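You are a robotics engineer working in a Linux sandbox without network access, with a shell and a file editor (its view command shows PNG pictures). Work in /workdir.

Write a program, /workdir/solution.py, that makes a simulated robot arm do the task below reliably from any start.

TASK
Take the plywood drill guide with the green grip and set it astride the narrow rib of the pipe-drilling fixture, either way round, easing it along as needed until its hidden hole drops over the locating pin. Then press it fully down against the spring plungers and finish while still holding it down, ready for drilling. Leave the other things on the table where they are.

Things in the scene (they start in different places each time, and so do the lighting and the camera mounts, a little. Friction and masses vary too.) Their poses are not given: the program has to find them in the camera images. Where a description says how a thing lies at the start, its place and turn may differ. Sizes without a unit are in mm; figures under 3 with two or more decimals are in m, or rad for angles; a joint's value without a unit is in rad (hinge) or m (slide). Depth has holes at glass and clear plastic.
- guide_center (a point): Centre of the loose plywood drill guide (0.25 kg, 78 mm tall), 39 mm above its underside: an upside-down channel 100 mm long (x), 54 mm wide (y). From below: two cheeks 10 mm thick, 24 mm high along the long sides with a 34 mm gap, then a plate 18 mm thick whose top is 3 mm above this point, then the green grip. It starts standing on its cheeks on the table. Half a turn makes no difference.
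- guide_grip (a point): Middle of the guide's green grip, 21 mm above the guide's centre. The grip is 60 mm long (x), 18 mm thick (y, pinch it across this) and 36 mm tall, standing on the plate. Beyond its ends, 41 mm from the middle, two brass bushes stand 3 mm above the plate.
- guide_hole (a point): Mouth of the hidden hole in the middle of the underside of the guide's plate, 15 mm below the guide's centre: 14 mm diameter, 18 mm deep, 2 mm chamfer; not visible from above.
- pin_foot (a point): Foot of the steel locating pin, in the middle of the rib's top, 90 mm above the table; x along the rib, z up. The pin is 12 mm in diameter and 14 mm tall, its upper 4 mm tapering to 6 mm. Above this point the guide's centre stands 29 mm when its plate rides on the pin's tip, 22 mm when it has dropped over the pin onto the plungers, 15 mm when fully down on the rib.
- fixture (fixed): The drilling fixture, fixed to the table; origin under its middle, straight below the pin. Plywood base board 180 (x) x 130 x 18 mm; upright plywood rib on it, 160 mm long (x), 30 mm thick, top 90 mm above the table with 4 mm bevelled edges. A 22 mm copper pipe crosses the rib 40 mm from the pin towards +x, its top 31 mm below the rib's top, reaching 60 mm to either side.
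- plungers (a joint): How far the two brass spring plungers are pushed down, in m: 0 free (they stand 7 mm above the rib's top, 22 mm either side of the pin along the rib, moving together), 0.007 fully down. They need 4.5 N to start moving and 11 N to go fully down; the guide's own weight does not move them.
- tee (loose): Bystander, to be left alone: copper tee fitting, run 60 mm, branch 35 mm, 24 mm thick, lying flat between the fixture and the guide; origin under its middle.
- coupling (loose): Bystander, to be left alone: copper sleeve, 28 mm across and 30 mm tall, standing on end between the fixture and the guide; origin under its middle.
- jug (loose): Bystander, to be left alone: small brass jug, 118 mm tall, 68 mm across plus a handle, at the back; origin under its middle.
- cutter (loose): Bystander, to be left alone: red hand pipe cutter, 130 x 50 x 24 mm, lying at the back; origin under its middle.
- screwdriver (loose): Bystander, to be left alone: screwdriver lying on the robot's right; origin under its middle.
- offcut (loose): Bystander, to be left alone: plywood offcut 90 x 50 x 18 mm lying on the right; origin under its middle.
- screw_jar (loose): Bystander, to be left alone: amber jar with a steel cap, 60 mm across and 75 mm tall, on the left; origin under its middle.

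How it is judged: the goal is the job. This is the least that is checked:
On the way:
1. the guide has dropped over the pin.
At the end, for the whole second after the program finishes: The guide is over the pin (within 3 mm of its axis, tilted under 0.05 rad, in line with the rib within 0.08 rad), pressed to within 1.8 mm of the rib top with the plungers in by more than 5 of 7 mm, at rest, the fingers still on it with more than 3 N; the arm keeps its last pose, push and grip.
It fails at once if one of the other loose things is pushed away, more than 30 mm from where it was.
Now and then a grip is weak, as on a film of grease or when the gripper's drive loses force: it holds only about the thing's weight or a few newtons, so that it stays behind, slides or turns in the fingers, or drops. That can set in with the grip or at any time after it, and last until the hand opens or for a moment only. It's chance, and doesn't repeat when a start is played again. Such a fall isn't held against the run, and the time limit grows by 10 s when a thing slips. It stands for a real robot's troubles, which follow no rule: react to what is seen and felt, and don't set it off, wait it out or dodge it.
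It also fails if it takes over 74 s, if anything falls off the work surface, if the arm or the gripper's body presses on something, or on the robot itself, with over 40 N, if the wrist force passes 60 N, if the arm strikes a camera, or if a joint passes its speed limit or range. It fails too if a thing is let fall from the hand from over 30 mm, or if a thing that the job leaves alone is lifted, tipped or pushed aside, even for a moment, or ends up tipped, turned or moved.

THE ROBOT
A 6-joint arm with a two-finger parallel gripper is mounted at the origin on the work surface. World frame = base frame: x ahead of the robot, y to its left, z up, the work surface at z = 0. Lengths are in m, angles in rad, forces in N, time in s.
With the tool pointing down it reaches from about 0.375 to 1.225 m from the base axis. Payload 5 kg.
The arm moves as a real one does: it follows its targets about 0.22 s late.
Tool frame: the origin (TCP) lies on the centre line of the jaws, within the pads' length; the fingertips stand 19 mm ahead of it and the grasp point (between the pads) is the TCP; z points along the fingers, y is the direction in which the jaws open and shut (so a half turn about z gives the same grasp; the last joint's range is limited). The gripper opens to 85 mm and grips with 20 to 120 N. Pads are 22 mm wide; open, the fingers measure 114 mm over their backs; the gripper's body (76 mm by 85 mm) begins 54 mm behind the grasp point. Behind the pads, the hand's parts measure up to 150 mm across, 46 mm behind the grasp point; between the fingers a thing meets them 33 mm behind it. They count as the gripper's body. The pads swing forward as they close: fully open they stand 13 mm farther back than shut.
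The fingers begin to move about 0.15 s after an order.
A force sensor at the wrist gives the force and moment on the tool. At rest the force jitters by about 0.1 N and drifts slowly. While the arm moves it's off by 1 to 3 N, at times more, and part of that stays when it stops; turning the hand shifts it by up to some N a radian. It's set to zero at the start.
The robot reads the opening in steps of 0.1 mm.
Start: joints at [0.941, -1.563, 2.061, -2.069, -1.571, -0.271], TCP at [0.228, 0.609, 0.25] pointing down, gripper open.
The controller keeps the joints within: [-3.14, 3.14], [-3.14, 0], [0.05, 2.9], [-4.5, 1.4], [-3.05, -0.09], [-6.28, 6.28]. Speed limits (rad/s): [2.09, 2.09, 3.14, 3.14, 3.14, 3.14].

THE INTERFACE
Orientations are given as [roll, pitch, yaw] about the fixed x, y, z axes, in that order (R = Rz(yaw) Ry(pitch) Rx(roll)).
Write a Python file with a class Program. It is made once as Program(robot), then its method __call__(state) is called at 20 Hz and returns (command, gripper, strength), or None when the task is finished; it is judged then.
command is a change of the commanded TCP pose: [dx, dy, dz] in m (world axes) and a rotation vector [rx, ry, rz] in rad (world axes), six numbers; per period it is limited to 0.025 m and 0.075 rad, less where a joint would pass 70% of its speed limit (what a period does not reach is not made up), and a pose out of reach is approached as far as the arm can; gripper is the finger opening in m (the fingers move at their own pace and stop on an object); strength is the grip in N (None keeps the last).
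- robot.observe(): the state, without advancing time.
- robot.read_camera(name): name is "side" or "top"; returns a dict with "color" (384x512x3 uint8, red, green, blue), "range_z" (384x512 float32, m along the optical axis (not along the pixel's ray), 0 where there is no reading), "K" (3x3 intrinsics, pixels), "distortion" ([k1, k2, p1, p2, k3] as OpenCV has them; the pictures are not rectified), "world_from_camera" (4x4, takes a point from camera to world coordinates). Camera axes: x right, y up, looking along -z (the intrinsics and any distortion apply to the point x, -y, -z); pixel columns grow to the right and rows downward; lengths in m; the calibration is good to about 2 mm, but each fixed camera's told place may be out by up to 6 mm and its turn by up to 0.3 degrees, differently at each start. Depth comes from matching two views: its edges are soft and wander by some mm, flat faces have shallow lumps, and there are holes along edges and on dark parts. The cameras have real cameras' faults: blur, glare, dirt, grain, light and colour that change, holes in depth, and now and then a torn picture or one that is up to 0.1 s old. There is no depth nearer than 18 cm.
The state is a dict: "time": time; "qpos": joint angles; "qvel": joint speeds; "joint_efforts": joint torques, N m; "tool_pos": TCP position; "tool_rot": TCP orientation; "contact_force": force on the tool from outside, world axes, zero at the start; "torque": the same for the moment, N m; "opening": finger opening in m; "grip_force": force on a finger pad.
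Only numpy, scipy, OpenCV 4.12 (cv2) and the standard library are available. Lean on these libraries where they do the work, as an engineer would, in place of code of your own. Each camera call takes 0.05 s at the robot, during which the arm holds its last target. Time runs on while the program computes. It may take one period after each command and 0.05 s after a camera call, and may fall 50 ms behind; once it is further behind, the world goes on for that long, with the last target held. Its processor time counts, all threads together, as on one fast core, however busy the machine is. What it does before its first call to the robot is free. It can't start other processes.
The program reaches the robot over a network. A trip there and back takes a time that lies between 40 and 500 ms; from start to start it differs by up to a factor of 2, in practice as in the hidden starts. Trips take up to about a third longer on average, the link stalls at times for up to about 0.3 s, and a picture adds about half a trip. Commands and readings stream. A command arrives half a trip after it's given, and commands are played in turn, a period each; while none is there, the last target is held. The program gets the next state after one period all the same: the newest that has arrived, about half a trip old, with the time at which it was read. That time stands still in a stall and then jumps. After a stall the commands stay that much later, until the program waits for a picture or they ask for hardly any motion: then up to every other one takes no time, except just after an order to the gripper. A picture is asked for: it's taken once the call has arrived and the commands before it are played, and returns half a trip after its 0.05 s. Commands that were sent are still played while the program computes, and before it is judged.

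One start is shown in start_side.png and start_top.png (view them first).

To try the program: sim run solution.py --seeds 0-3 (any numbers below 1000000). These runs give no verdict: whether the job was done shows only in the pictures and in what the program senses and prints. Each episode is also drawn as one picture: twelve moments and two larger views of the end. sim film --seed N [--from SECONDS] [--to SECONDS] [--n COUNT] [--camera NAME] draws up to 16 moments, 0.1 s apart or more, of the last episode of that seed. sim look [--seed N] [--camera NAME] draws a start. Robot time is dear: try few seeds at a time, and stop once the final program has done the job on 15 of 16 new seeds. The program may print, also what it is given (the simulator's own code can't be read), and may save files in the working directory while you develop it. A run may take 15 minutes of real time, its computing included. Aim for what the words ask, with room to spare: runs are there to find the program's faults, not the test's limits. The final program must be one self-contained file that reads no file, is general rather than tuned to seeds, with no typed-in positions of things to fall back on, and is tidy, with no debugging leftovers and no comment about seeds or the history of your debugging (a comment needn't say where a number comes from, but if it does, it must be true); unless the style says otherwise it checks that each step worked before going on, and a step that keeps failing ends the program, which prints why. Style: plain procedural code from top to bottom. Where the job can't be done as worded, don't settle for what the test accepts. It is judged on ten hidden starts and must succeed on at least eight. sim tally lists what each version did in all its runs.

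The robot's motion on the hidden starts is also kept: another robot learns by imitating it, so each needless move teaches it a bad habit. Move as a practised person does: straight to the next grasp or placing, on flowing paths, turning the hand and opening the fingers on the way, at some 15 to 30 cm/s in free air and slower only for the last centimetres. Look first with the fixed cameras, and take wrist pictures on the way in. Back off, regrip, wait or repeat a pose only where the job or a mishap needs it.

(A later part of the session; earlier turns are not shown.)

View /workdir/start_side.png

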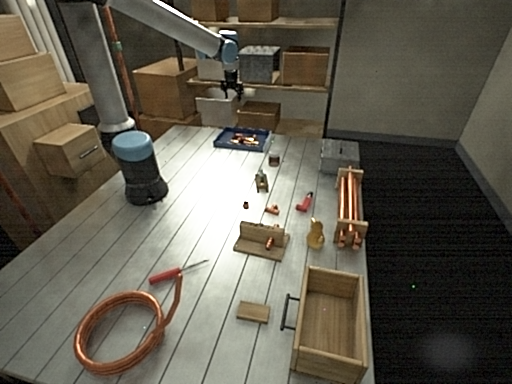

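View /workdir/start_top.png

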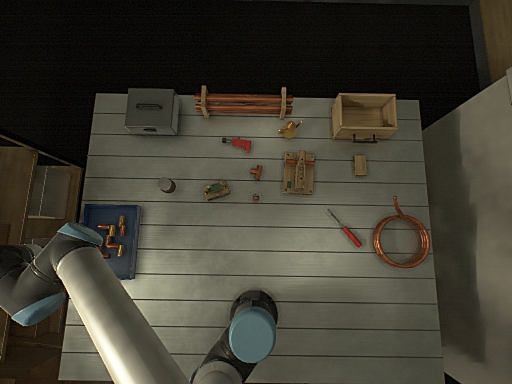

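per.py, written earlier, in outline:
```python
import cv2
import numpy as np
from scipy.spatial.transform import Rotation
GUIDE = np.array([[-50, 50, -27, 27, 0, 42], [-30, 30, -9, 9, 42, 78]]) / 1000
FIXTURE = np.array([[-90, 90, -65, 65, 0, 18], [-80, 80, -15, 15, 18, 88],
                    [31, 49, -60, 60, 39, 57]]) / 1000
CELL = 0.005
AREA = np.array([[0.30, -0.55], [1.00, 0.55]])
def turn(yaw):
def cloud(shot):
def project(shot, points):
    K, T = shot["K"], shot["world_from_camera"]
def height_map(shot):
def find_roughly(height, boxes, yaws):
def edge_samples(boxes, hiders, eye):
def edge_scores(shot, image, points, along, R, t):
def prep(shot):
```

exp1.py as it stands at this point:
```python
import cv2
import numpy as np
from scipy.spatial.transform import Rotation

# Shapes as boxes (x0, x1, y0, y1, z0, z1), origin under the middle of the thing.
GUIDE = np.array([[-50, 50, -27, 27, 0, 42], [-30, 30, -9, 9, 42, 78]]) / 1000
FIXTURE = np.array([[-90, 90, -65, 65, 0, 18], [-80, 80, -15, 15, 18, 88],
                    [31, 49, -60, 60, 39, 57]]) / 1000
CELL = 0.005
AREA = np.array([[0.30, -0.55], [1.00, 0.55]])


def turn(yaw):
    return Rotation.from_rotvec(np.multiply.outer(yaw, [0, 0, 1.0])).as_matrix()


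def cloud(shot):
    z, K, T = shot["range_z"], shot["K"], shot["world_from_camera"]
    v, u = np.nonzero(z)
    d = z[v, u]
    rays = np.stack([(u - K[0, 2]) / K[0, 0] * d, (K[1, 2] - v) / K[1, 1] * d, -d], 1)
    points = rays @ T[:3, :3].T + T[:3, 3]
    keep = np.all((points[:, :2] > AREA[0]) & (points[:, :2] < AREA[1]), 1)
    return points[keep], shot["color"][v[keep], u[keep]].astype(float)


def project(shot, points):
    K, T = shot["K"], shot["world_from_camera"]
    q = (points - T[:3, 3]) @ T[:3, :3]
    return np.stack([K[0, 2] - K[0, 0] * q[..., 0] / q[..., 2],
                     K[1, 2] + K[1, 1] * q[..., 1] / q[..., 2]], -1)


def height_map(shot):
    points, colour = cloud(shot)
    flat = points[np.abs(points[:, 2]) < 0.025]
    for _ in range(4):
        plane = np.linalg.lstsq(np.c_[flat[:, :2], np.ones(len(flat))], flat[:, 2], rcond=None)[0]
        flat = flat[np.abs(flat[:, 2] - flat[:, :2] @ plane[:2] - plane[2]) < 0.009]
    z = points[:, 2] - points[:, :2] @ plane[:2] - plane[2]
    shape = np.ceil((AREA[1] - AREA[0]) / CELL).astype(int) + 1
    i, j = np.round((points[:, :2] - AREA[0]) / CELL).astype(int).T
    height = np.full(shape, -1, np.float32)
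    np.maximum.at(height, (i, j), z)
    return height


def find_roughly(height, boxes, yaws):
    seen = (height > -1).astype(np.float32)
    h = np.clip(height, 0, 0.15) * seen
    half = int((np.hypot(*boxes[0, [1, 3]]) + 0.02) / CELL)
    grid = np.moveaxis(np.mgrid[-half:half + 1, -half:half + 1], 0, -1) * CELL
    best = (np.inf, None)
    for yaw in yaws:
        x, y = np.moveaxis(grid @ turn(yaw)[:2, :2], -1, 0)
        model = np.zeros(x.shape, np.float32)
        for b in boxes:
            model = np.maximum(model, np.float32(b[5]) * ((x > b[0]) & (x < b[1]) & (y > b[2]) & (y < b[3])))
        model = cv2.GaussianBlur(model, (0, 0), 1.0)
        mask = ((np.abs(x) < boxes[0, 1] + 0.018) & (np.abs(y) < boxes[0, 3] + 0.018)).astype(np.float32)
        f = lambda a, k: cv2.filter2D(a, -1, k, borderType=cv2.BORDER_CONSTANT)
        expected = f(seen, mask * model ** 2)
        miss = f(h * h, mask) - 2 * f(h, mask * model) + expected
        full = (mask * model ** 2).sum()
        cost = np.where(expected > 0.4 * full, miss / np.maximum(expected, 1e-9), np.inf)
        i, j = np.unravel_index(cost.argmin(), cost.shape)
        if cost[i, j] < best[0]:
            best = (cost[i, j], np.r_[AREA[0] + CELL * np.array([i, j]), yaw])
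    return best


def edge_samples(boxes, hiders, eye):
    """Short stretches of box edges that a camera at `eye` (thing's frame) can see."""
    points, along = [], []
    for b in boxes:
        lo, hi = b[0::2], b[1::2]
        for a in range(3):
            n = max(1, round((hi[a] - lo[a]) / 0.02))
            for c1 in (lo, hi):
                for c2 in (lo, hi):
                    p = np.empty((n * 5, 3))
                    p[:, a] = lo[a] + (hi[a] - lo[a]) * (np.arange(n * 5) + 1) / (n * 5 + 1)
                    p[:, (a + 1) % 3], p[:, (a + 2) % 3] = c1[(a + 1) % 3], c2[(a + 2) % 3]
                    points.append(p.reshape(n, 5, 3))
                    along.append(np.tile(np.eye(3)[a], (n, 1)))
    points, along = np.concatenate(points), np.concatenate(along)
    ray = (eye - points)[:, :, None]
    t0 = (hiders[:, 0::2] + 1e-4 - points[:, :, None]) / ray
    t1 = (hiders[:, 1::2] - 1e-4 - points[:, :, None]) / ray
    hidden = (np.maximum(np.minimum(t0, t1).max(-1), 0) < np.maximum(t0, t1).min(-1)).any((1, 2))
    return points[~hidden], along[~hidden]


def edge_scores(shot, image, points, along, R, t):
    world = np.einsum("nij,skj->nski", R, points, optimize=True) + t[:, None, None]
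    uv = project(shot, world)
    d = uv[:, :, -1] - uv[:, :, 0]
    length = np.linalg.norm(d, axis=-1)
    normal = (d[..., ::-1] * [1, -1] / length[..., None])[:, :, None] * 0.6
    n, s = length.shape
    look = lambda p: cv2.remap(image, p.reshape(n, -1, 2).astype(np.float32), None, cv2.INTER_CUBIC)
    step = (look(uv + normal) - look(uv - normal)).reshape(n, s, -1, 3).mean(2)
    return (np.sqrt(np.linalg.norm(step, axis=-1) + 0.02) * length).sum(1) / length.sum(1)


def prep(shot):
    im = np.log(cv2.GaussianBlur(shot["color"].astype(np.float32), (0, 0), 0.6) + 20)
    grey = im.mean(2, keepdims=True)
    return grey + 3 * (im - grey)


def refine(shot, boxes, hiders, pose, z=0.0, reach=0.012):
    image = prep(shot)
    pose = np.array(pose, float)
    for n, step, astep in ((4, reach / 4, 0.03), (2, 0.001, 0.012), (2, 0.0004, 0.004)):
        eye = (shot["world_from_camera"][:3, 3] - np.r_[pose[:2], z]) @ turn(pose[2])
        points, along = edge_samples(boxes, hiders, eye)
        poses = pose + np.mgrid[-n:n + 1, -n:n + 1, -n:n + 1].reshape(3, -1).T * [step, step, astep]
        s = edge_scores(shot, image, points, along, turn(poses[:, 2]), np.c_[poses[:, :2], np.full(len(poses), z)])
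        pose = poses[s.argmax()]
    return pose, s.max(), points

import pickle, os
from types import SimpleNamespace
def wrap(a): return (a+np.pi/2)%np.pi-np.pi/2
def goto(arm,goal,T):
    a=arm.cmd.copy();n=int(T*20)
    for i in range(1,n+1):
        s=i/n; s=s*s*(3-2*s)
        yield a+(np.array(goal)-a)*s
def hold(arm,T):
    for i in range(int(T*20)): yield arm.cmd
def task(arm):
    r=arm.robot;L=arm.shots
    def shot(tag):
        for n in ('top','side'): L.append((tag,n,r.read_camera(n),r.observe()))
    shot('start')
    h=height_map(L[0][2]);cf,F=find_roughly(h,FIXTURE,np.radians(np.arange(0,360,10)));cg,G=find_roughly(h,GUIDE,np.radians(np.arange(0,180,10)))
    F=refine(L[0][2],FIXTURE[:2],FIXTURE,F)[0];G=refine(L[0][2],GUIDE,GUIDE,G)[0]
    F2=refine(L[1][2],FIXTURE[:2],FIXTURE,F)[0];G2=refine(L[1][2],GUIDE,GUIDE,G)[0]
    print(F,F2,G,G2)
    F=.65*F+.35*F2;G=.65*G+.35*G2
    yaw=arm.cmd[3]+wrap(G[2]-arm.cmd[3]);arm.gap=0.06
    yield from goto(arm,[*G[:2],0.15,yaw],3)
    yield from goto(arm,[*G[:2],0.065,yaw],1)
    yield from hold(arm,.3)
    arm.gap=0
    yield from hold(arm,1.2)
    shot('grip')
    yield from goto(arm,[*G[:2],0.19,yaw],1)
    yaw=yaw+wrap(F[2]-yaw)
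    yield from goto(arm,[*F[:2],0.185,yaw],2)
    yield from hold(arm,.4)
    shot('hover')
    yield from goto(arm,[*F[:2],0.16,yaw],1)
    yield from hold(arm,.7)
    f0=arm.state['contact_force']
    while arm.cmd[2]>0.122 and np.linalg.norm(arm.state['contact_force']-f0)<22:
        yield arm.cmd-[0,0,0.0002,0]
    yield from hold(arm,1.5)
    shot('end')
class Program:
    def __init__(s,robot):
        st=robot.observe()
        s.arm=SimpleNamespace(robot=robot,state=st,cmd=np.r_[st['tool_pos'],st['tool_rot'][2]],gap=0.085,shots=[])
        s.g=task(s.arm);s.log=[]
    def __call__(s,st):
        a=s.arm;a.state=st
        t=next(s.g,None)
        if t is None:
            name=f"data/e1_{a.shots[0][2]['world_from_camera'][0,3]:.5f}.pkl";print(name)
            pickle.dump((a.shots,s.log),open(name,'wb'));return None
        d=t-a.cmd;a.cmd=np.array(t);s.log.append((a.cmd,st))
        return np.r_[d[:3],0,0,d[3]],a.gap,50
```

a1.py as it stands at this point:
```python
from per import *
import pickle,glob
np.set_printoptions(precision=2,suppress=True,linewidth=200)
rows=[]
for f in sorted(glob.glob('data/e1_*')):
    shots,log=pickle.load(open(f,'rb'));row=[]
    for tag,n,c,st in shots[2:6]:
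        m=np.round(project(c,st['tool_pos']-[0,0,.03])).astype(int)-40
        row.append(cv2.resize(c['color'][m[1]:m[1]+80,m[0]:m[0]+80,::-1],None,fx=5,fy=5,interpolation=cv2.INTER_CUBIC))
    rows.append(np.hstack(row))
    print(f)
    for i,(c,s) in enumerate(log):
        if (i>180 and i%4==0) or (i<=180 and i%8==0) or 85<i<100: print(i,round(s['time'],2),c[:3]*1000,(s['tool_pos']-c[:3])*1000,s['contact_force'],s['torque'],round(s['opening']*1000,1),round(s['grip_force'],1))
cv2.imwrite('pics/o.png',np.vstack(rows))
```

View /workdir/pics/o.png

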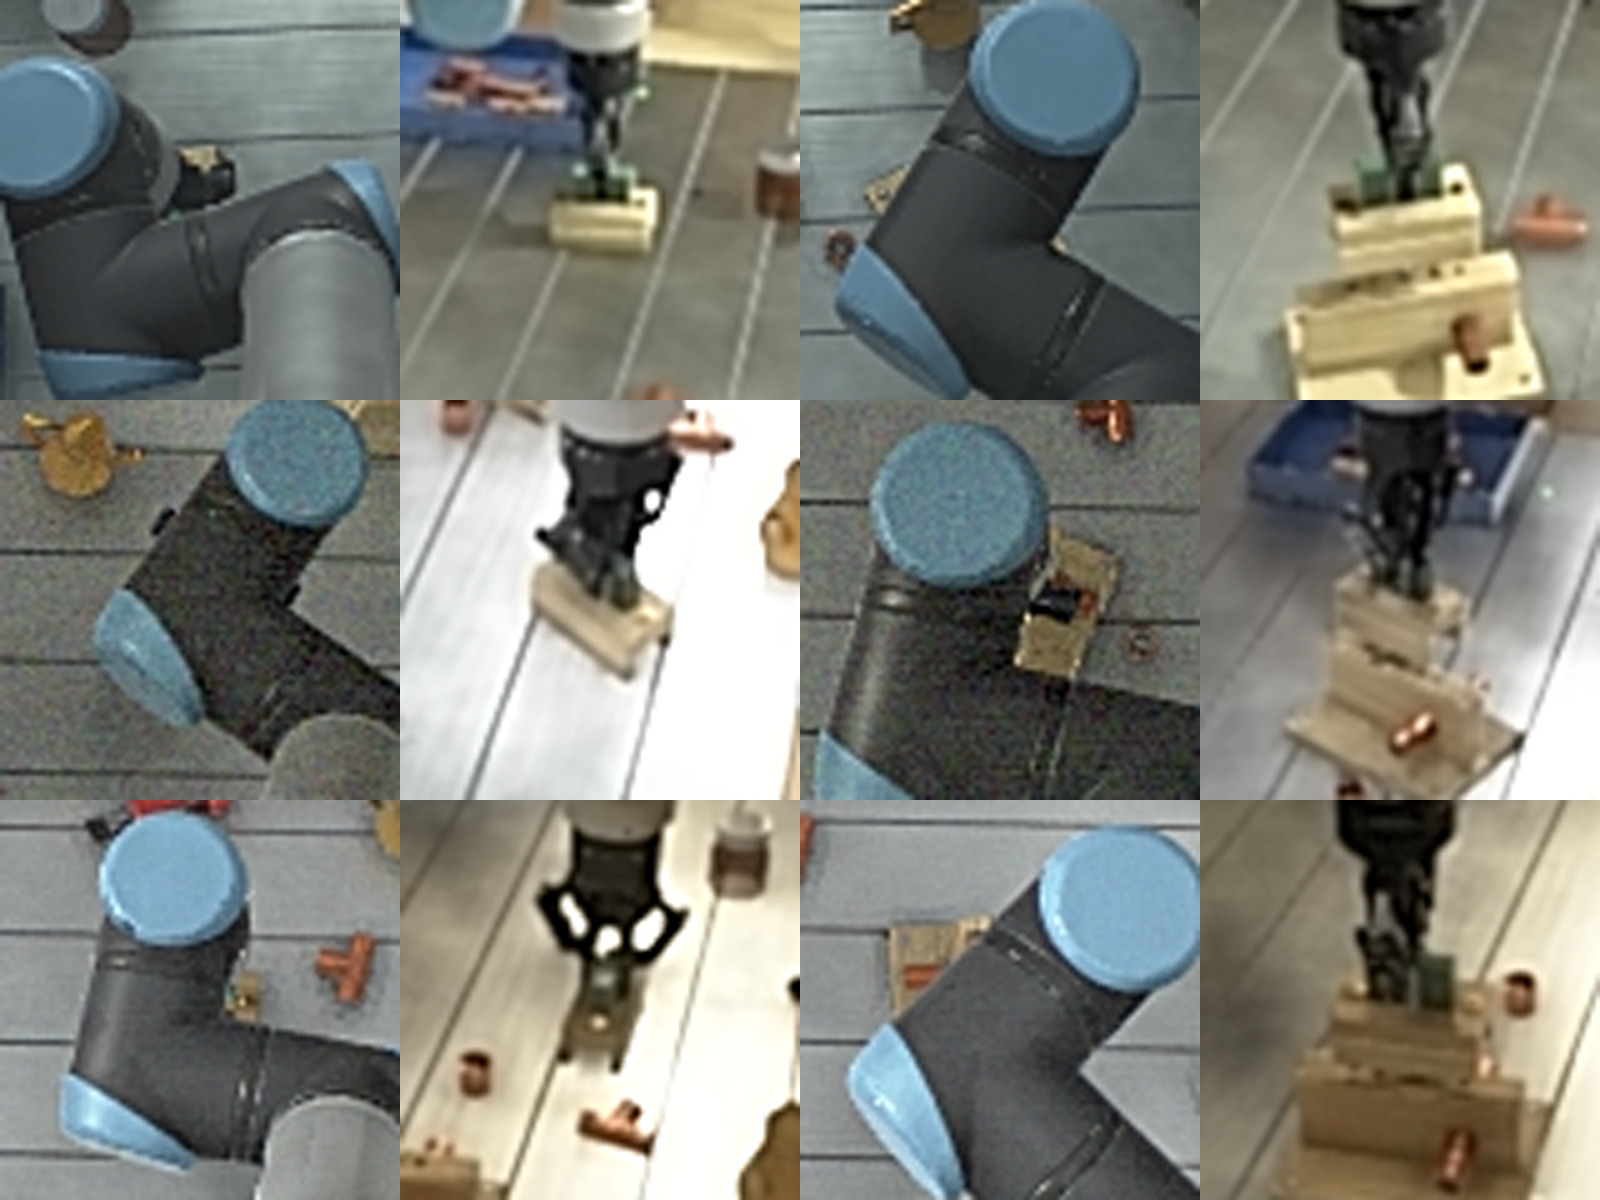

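```bash
cd /workdir; python3 - <<'E'
s=open('exp1.py').read()
a=s.index("    shot('start')");b=s.index("class Program")
s=s[:a]+'''    shot('start')
    for az,rad,z in [(0.9,.7,.17),(.6,.5,.17),(.5,.68,.32),(.25,.48,.3),(.1,.66,.17),(-.15,.46,.18),(-.3,.66,.33),(-.45,.62,.17),(-.7,.5,.2),(-1.,.62,.3)]:
        yield from goto(arm,[rad*np.cos(az),rad*np.sin(az),z,arm.cmd[3]],1.2)
        yield from hold(arm,.7)
        shot('cal')
'''+s[b:].replace('e1_','e2_')
open('exp2.py','w').write(s)
E
sim run exp2.py --seeds 4-6
cat > a2.py <<'E'
from per import *
import pickle,glob
rows=[]
for f in sorted(glob.glob('data/e2_*')):
    shots,log=pickle.load(open(f,'rb'))
    for name in ('top','side'):
      row=[];S=[s for s in shots if s[1]==name]
      for k,(tag,n,c,st) in enumerate([S[0]]+S[::2]):
        m=np.round(project(c,st['tool_pos']+[0,0,.42] if k else np.array([0,0,.25]))).astype(int)
        row.append(cv2.resize(cv2.getRectSubPix(c['color'][...,::-1].copy(),(75,75),tuple(m.astype(float))),None,fx=3,fy=3,interpolation=cv2.INTER_CUBIC))
      rows.append(np.hstack(row))
cv2.imwrite('pics/o.png',np.vstack(rows))
E
python3 a2.py
```

View /workdir/pics/o.png

```text
seed 4: ran (28.88 s)
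  peaks (forces smoothed over 0.04 s; joint_speed as a share of its limit): {'wrist_N': 1.78, 'joint_speed': 0.27}
  printed:
    data/e2_0.28578.pkl
seed 5: ran (26.93 s, 0.05 s of it while the program computed)
  peaks (forces smoothed over 0.04 s; joint_speed as a share of its limit): {'wrist_N': 1.35, 'joint_speed': 0.27}
  printed:
    data/e2_0.29468.pkl
seed 6: ran (26.9 s, 0.06 s of it while the program computed)
  peaks (forces smoothed over 0.04 s; joint_speed as a share of its limit): {'wrist_N': 1.44, 'joint_speed': 0.27}
  printed:
    data/e2_0.32184.pkl
seed 4 drawn, picture: /workdir/pics/film_10_4.png
seed 5 drawn, picture: /workdir/pics/film_10_5.png
seed 6 drawn, picture: /workdir/pics/film_10_6.png
3 run
```

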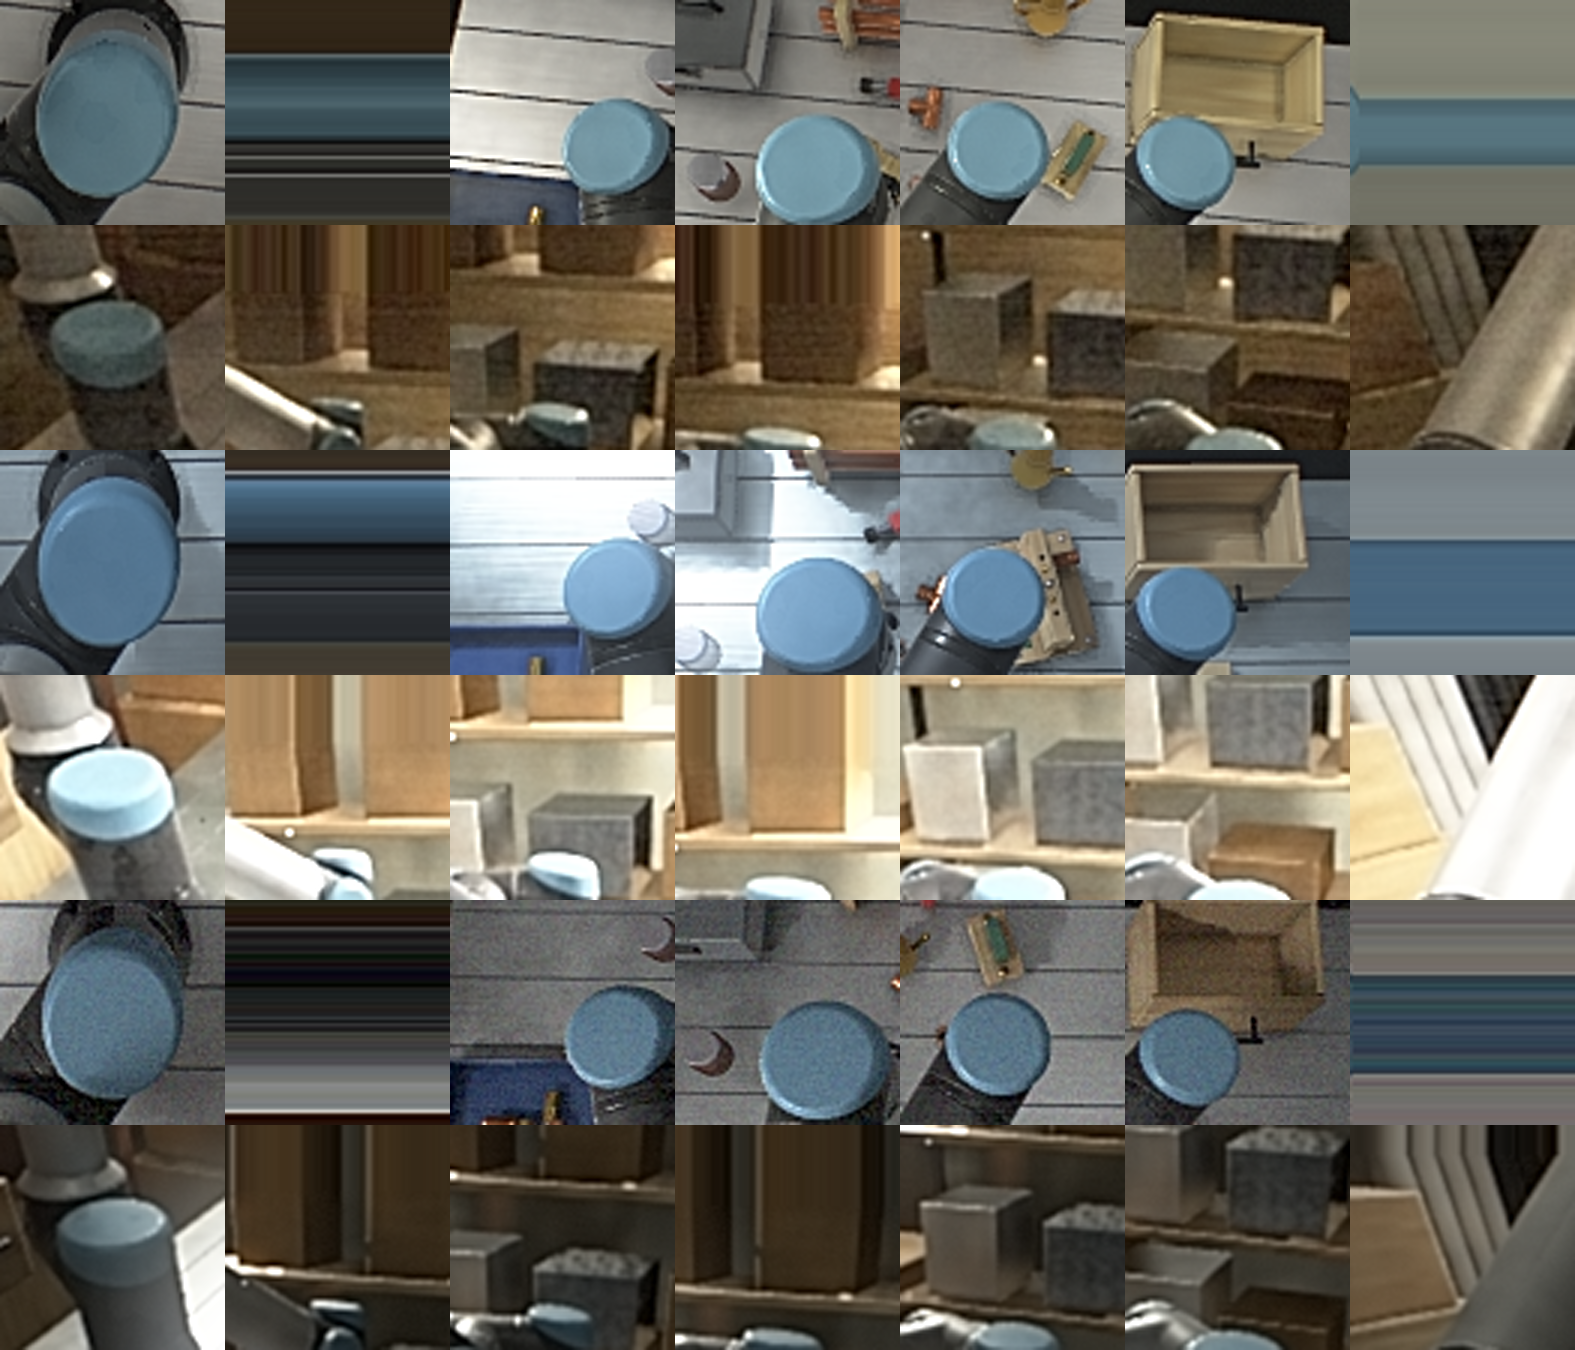

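```bash
cd /workdir; cat > a3.py <<'E'
from per import *
import pickle,glob,sys
from scipy.optimize import least_squares
np.set_printoptions(precision=2,suppress=True,linewidth=200)
def onplane(c,uv,z):
    K,T=c['K'],c['world_from_camera']
    r=np.stack([(uv[...,0]-K[0,2])/K[0,0],(K[1,2]-uv[...,1])/K[1,1],-np.ones(uv.shape[:-1])],-1)@T[:3,:3].T
    return T[:3,3]+r*((z-T[2,3])/r[...,2:])
def outline(c,centre,mode):
    im=cv2.GaussianBlur(c['color'].astype(np.float32),(0,0),0.6)
    a=np.linspace(0,2*np.pi,72,endpoint=False);d=np.c_[np.cos(a),np.sin(a),0*a]
    centre=centre.copy()
    for span in (0.022,0.008,0.005):
        r=0.045+np.linspace(-span,span,61) if span>.02 else R+np.linspace(-span,span,61)
        def S(rr): return cv2.remap(im,project(c,centre+d[:,None]*rr[None,:,None]).astype(np.float32),None,cv2.INTER_CUBIC)
        i,o=S(r-0.002),S(r+0.002)
        if mode==0 or span>.02: g=(i[...,2]-i[...,0])-(o[...,2]-o[...,0])
        elif mode==1: g=np.log((i[...,2]+20)/(i[...,0]+20))-np.log((o[...,2]+20)/(o[...,0]+20))
        elif mode==2: g=np.linalg.norm(i-o,axis=-1)
        elif mode==3:
            D=i-o; m=D.mean(-1,keepdims=True); g=np.linalg.norm(m+3*(D-m),axis=-1)
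        P=centre+d*r[g.argmax(1)][:,None]
        f=least_squares(lambda x:np.hypot(*(P[:,:2]-x[:2]).T)-x[2],[*centre[:2],0.045],loss='cauchy',f_scale=0.001,x_scale=.001)
        centre[:2]=f.x[:2];R=f.x[2]
    return centre,R,np.median(abs(f.fun)),P
def moved(c,x):
    T=c['world_from_camera'].copy();T[:3,:3]=Rotation.from_rotvec(x[3:]).as_matrix()@T[:3,:3];T[:3,3]+=x[:3]
    return dict(c,world_from_camera=T)
def plane(c):
    points,_=cloud(c);flat = points[np.abs(points[:, 2]) < 0.025]
    for _ in range(4):
        p = np.linalg.lstsq(np.c_[flat[:, :2]-[.6,0], np.ones(len(flat))], flat[:, 2], rcond=None)[0]
        flat = flat[np.abs(flat[:, 2] - (flat[:, :2]-[.6,0]) @ p[:2] - p[2]) < 0.009]
    return p
if __name__=='__main__':
  H=0.32
  for mode in range(4):
    obs=[];files=sorted(glob.glob('data/e2_*'));pl=[];tiles=[]
    for k,f in enumerate(files):
        shots,log=pickle.load(open(f,'rb'))
        pl.append(np.mean([plane(s[2]) for s in shots if s[1]=='top'],0))
        for tag,n,c,st in shots:
            if n!='top' or tag!='cal':continue
            p=st['tool_pos']+[0,0,H];uv=project(c,p)
            if not(30<uv[0]<480):continue
            ce,R,e,P=outline(c,p,mode)
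            if mode==0:print(k,(ce-p)[:2]*1e3,round(R*1e3,1),round(e*1e3,2),np.round(st['qpos'][0],2),p)
            obs.append((k,c,st,project(c,ce),R))
    def res(x):
        r=[]
        for k,c,st,uv,R in obs:
            r+=list(project(moved(c,x[3+6*k:9+6*k]),st['tool_pos']+turn(st['qpos'][0])@x[:3])-uv)
        return np.r_[np.array(r)/0.15,(x[3:].reshape(-1,6)/[.0035,.0035,.0035,.003,.003,.003]).ravel()]
    f=least_squares(res,np.r_[0,0,H,np.zeros(6*len(files))],x_scale=.001,loss='soft_l1')
    print('mode',mode,'cap',f.x[:3]*1e3,'rms px',(f.fun[:2*len(obs)]*.15).std(),'sd',np.sqrt(np.diag(np.linalg.inv(f.jac.T@f.jac)))[:9]*1e3)
    for k in range(len(files)): print(f.x[3+6*k:9+6*k]*1e3,' plane says',np.array([-pl[k][1],pl[k][0],pl[k][2]])*1e3)
E
python3 a3.py
```

```text
0 [-4.57 -8.22] 43.9 0.83 0.65 [0.44 0.55 0.49]
0 [-5.81 -3.96] 43.9 0.64 0.24 [0.41 0.28 0.49]
0 [-9.05 -6.28] 43.6 0.86 0.24 [0.6  0.33 0.64]
0 [-8.02 -1.3 ] 44.1 0.85 -0.12 [0.47 0.12 0.62]
0 [-10.59  -0.6 ] 44.0 0.87 -0.17 [0.66 0.07 0.49]
0 [-7.92  2.93] 44.2 0.57 -0.54 [ 0.45 -0.07  0.5 ]
0 [-11.58   5.32] 43.8 0.99 -0.57 [ 0.63 -0.2   0.65]
0 [-9.44  5.99] 44.3 0.66 -0.73 [ 0.56 -0.27  0.49]
0 [-6.44  7.93] 43.7 0.65 -1.06 [ 0.38 -0.32  0.52]
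1 [-0.15 -2.25] 41.2 1.73 0.65 [0.44 0.55 0.49]
1 [-2.4  -1.41] 42.7 0.92 0.24 [0.41 0.28 0.49]
1 [-1.97  1.12] 40.0 1.53 0.24 [0.6  0.33 0.64]
1 [-5.14 -0.95] 43.9 0.72 -0.12 [0.47 0.12 0.62]
1 [-6.65  0.63] 44.0 0.77 -0.17 [0.66 0.07 0.49]
1 [-4.37  3.29] 43.8 0.65 -0.54 [ 0.45 -0.07  0.5 ]
1 [-8.61  5.58] 44.4 0.7 -0.57 [ 0.63 -0.2   0.65]
1 [-5.53  6.53] 43.8 0.75 -0.73 [ 0.56 -0.27  0.49]
1 [-3.35  8.04] 43.9 0.84 -1.06 [ 0.38 -0.32  0.52]
2 [-8.69 -4.89] 43.6 0.73 0.65 [0.44 0.55 0.49]
2 [-6.93 -3.08] 44.4 0.9 0.24 [0.41 0.28 0.49]
2 [-10.04  -2.18] 44.3 0.7 0.24 [0.6  0.33 0.64]
2 [-7.34 -0.42] 44.9 0.67 -0.12 [0.47 0.12 0.62]
2 [-8.39  1.01] 45.2 0.96 -0.17 [0.66 0.07 0.49]
2 [-5.31  2.63] 44.6 0.43 -0.54 [ 0.45 -0.07  0.5 ]
2 [-5.71  5.2 ] 44.6 0.66 -0.57 [ 0.63 -0.2   0.65]
2 [-3.97  4.83] 44.4 0.66 -0.73 [ 0.56 -0.27  0.49]
2 [-2.41  4.97] 44.4 0.68 -1.06 [ 0.38 -0.32  0.52]
mode 0 cap [ -2.98  -1.78 313.19] rms px 0.3164054338811 sd [0.59 0.57 2.53 1.32 1.01 2.46 1.02 1.79 0.99]
[ 0.77 -2.28  2.69 -0.18 -1.92  1.19]  plane says [ 0.4   1.41 -2.18]
[-0.23  2.23 -0.34 -7.04  0.58  0.75]  plane says [-0.05  3.93 -2.79]
[ 1.63 -1.21 -2.09  0.63 -0.01 -9.09]  plane says [4.47 1.81 2.33]
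mode 1 cap [ -7.35  -4.5  317.  ] rms px 0.4309123685422926 sd [0.65 0.64 2.61 1.37 1.08 2.57 1.14 1.85 1.16]
[-1.66 -2.65  3.08 -0.38 -1.09 -1.23]  plane says [ 0.4   1.41 -2.18]
[-1.96 -0.41 -0.29 -3.49  1.34 -3.92]  plane says [-0.05  3.93 -2.79]
[ -4.28  -0.88  -2.47  -0.78  -4.46 -11.11]  plane says [4.47 1.81 2.33]
mode 2 cap [ -0.38  -1.77 310.46] rms px 0.42664037847927694 sd [0.67 0.78 2.85 1.51 1.17 2.75 1.08 2.   1.3 ]
[ 5.41 -2.99  2.09  0.07  3.25  0.02]  plane says [ 0.4   1.41 -2.18]
[ 8.01  2.83  1.1  -8.84 11.79 -2.  ]  plane says [-0.05  3.93 -2.79]
[  7.32  -1.39  -4.84  -0.3    5.42 -13.08]  plane says [4.47 1.81 2.33]
mode 3 cap [ -2.22  -1.41 313.  ] rms px 0.29956758485338014 sd [0.61 0.65 2.69 1.32 1.05 2.66 1.01 1.76 1.12]
[ 2.18 -1.82  2.92 -0.45 -0.32  1.26]  plane says [ 0.4   1.41 -2.18]
[-0.57  3.84  0.17 -8.91 -1.09 -1.16]  plane says [-0.05  3.93 -2.79]
[  1.9    0.86  -3.33  -2.16  -0.89 -10.17]  plane says [4.47 1.81 2.33]
```

```bash
cd /workdir; cat > a4.py <<'E'
from a3 import *
rows=[]
for f in sorted(glob.glob('data/e2_*'))+sorted(glob.glob('data/e1_*'))[:1]:
    shots,log=pickle.load(open(f,'rb'));row=[]
    S=[s for s in shots if s[1]=='top']
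    for tag,n,c,st in ([S[2],S[4],S[5],S[8]] if len(S)>5 else S[1:4]+S[1:2]):
        ce,R,e,P=outline(c,st['tool_pos']+[0,0,.313],3)
        uv=project(c,P);m=np.round(uv.mean(0)).astype(int)-25
        im=cv2.resize(c['color'][m[1]:m[1]+50,m[0]:m[0]+50,::-1],None,fx=8,fy=8,interpolation=cv2.INTER_CUBIC)
        for p in (uv-m+.5)*8-.5: cv2.circle(im,tuple(np.round(p).astype(int).tolist()),1,(255,0,255),-1)
        row.append(im)
    rows.append(np.hstack(row))
cv2.imwrite('pics/o.png',np.vstack(rows))
E
python3 a4.py
```

View /workdir/pics/o.png

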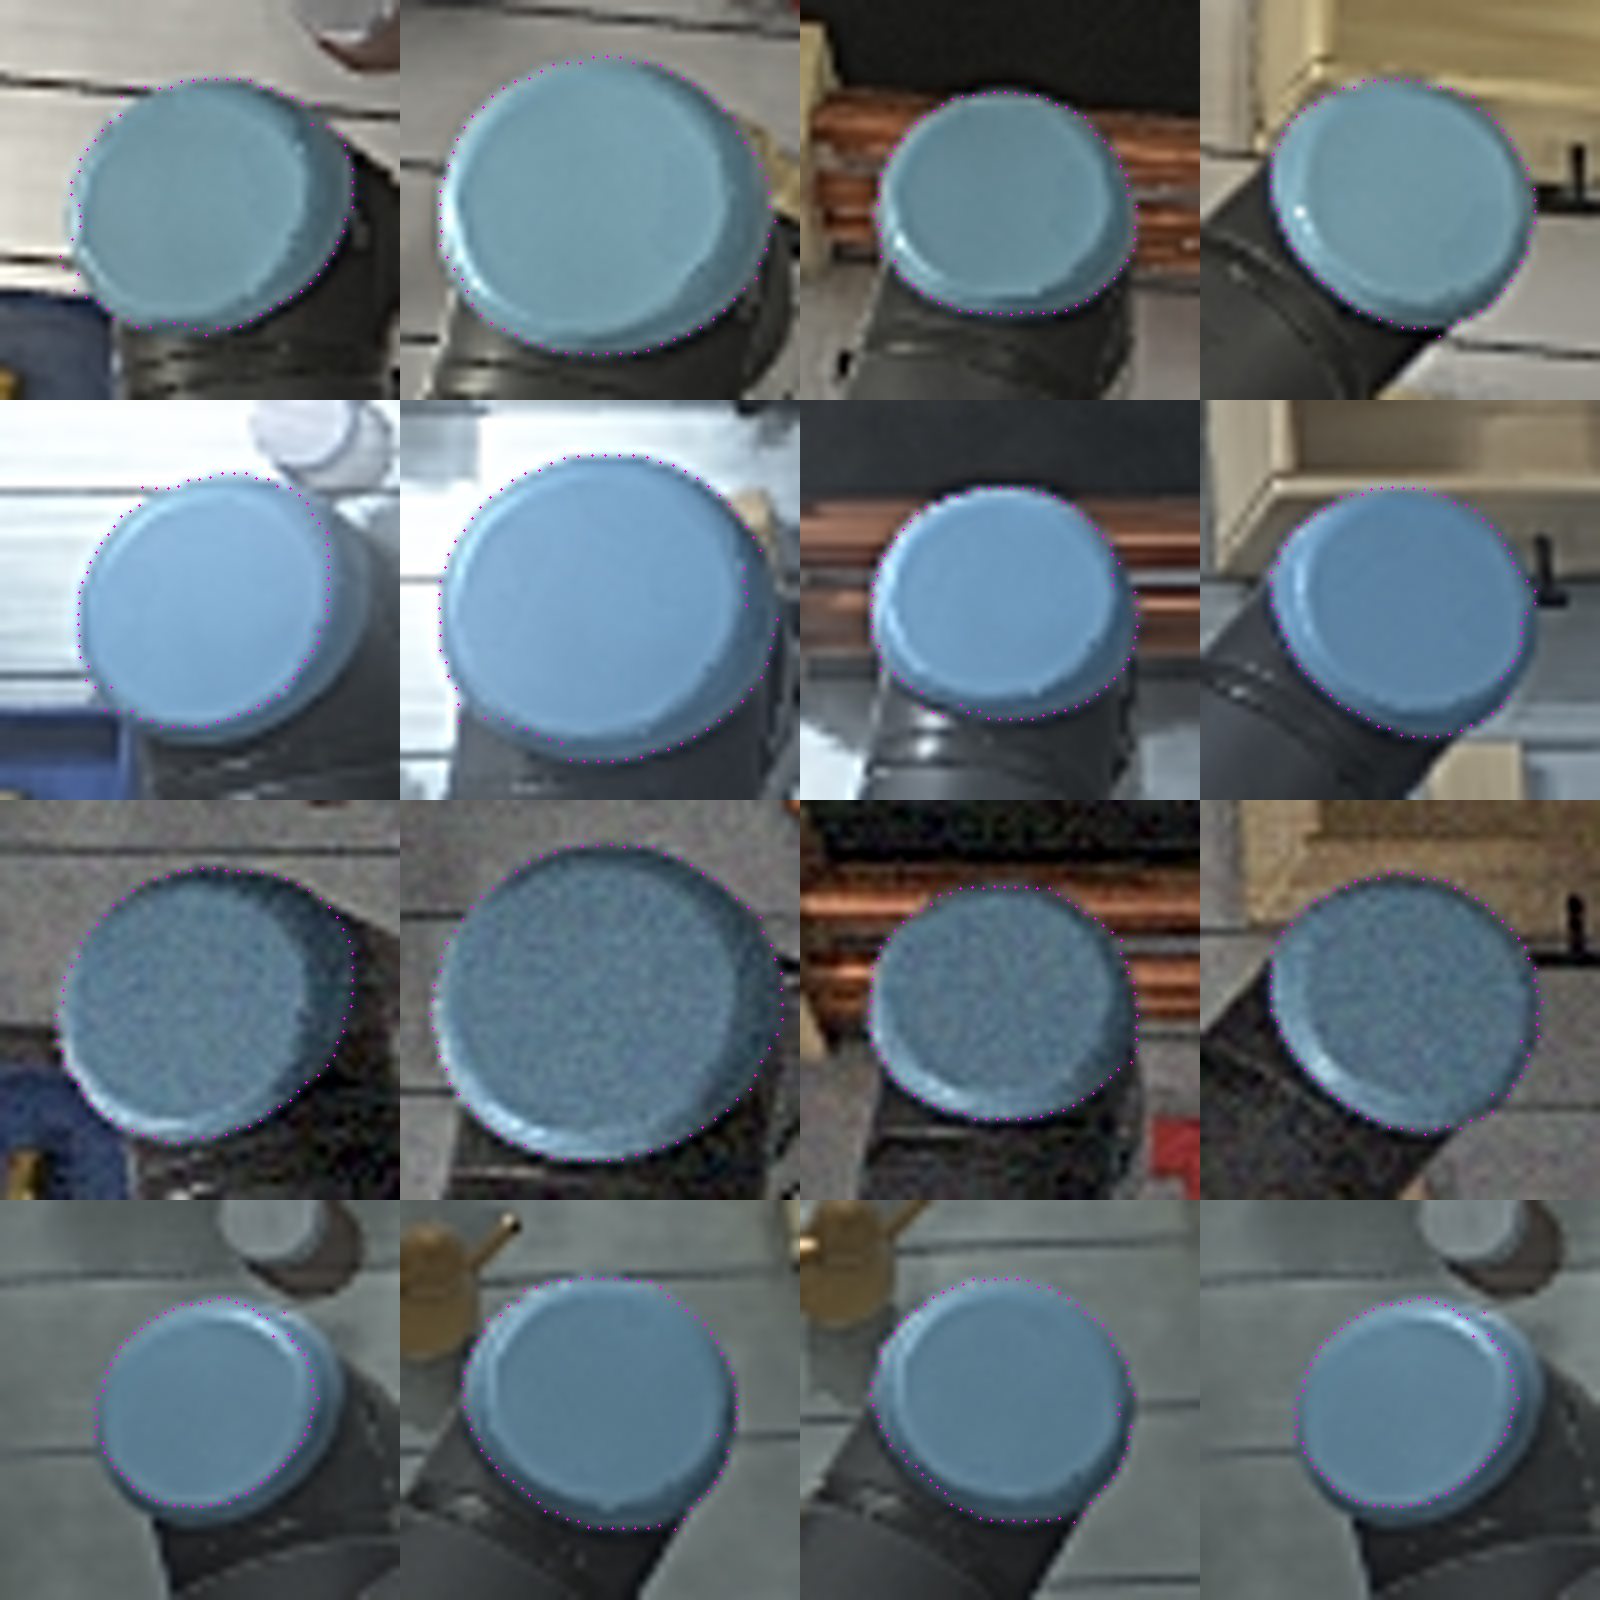

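```bash
cd /workdir; cat > a5.py <<'E'
from a3 import *
A=np.linspace(0,2*np.pi,90,endpoint=False);C,S_=np.cos(A),np.sin(A)
def model(s,st):
    R,h,a,b,r,h2,ox,oy=s
    P=np.r_[np.c_[R*C,R*S_,h+a*C+b*S_],np.c_[r*C,r*S_,h2+0*C]]+[ox,oy,0]
    return st['tool_pos']+P@turn(st['qpos'][0]).T
N=np.c_[C,S_]
def feat(c,mode):
    im=cv2.GaussianBlur(c['color'].astype(np.float32),(0,0),0.6)
    if mode==1: im=np.log(im+40)*100
    m=im.mean(2,keepdims=True); return m+3*(im-m)
def edges(c,P,mode):
    im=feat(c,mode);uv=project(c,P);rim=uv[(N@uv.T).argmax(1)]
    look=lambda p:cv2.remap(im,p.astype(np.float32),None,cv2.INTER_CUBIC)
    G=lambda p:np.linalg.norm(look(p-.7*N)-look(p+.7*N),axis=-1)
    sh=np.mgrid[-5:5.1:.5,-5:5.1:.5].reshape(2,-1).T
    best=sh[np.sqrt(G(rim+sh[:,None])).mean(1).argmax()]
    t=np.linspace(-1.5,1.5,31)
    g=G(rim+best+t[:,None,None]*N);k=g.argmax(0)
    return rim+best+t[k][:,None]*N,(k>0)&(k<30)
if __name__=='__main__':
 for mode in (0,1):
  for free in (0,1):
    files=sorted(glob.glob('data/e2_*'))+sorted(glob.glob('data/e1_*'));obs=[];pl=[]
    for k,f in enumerate(files):
        shots,log=pickle.load(open(f,'rb'))
        pl.append(np.mean([plane(s[2]) for s in shots if s[1]=='top'],0))
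        obs+=[(k,c,st) for tag,n,c,st in shots if n=='top' and tag in('cal','grip','hover') and 30<project(c,st['tool_pos']+[0,0,.31])[0]<480]
    x=np.r_[.045,.305,0,0,.039,.322,0,0,np.zeros(6*len(files))]
    for it in range(4):
        E=[edges(moved(c,x[8+6*k:14+6*k]),model(x[:8],st),mode) for k,c,st in obs]
        def res(x):
            r=[]
            for (k,c,st),(p,ok) in zip(obs,E):
                uv=project(moved(c,x[8+6*k:14+6*k]),model(x[:8],st))
                r.append((((N@uv.T).max(1)-(N*p).sum(1))*ok))
            r=np.concatenate(r); r=np.sign(r)*np.sqrt(np.log1p((r/.4)**2))*.4
            return np.r_[r/.7,x[6:8]/(.01 if free else 1e-5),(x[8:].reshape(-1,6)/[.003,.003,.003,.0025,.0025,.0025]).ravel()]
        f=least_squares(res,x,x_scale=.001,max_nfev=12);x=f.x
    print('mode',mode,x[:8]*1e3,'cost',f.cost,'rms',f.fun[:90*len(obs)].std()*.7)
    r=f.fun[:90*len(obs)].reshape(-1,90)*.7; print(' shift rms px',(r@N/45).std(0))
    for k in range(len(files)): print('  ',x[8+6*k:14+6*k]*1e3,' plane says',np.array([-pl[k][1],pl[k][0],pl[k][2]])*1e3)
    pickle.dump(x,open(f'data/cal{mode}{free}.pkl','wb'))
E
time python3 a5.py
```

```text
mode 0 [ 46.86 297.63 -21.27   1.32  43.46 312.64  -0.    -0.  ] cost 213.59616912879176 rms 0.2573122717055695
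 shift rms px [0.06 0.05]
   [ 2.17 -2.12  2.81  0.42 -1.47  3.2 ]  plane says [ 0.4   1.41 -2.18]
   [ 0.68 -0.51  1.33 -1.69 -0.36  1.62]  plane says [-0.05  3.93 -2.79]
   [ 3.02 -2.85 -2.42  3.07  0.15 -5.96]  plane says [4.47 1.81 2.33]
   [ 2.19 -5.87  1.22 -2.89 -1.76 -1.96]  plane says [-4.61 -0.26 -1.87]
   [-3.72 -0.96 -1.51 -0.52  2.58 -1.32]  plane says [-0.76  3.93 -3.75]
   [-1.11  0.91 -1.43  0.57  0.43 -0.34]  plane says [4.37 0.68 0.13]
mode 0 [ 46.77 298.6  -21.12   1.33  43.51 313.34  -0.88  -0.16] cost 210.61519018215034 rms 0.25565390159721973
 shift rms px [0.06 0.05]
   [ 1.51 -1.79  2.76  0.16 -1.75  3.18]  plane says [ 0.4   1.41 -2.18]
   [ 0.15 -0.55  1.29 -1.54 -0.49  1.77]  plane says [-0.05  3.93 -2.79]
   [ 2.51 -2.72 -2.44  3.05  0.17 -5.86]  plane says [4.47 1.81 2.33]
   [ 1.82 -5.82  1.3  -2.84 -1.54 -1.73]  plane says [-4.61 -0.26 -1.87]
   [-4.32 -0.78 -1.26 -0.66  2.64 -0.95]  plane says [-0.76  3.93 -3.75]
   [-1.45  1.   -1.64  0.64  0.59 -0.37]  plane says [4.37 0.68 0.13]
mode 1 [ 46.89 296.9  -21.77   1.76  43.64 312.96  -0.    -0.  ] cost 232.76555790113147 rms 0.2687217908240189
 shift rms px [0.08 0.07]
   [ 3.19 -2.12  2.99  0.03 -0.29  3.17]  plane says [ 0.4   1.41 -2.18]
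   [ 1.45 -0.73  1.3  -1.61  0.51  1.64]  plane says [-0.05  3.93 -2.79]
   [ 3.87 -2.91 -2.37  2.86  0.93 -6.16]  plane says [4.47 1.81 2.33]
   [ 2.11 -5.86  1.39 -3.   -1.84 -2.35]  plane says [-4.61 -0.26 -1.87]
   [-3.43 -0.94 -1.42 -0.79  2.32 -1.23]  plane says [-0.76  3.93 -3.75]
   [-0.71  0.85 -1.89 -0.    0.56 -0.14]  plane says [4.37 0.68 0.13]
mode 1 [ 46.65 298.82 -21.61   1.83  43.8  314.45  -1.65  -0.57] cost 226.62740218643023 rms 0.26539662530235447
 shift rms px [0.07 0.05]
   [ 1.89 -1.54  3.17 -0.49 -0.79  2.57]  plane says [ 0.4   1.41 -2.18]
   [ 0.34 -0.81  1.47 -1.54  0.19  1.37]  plane says [-0.05  3.93 -2.79]
   [ 2.41 -2.55 -2.26  2.48  0.28 -6.54]  plane says [4.47 1.81 2.33]
   [ 1.51 -5.91  0.95 -3.01 -1.52 -2.47]  plane says [-4.61 -0.26 -1.87]
   [-4.4  -0.95 -1.32 -0.98  2.46 -0.64]  plane says [-0.76  3.93 -3.75]
   [-1.52  0.75 -2.01  0.2   0.79 -0.5 ]  plane says [4.37 0.68 0.13]

real	0m28.255s
user	1m26.932s
sys	0m0.792s
```

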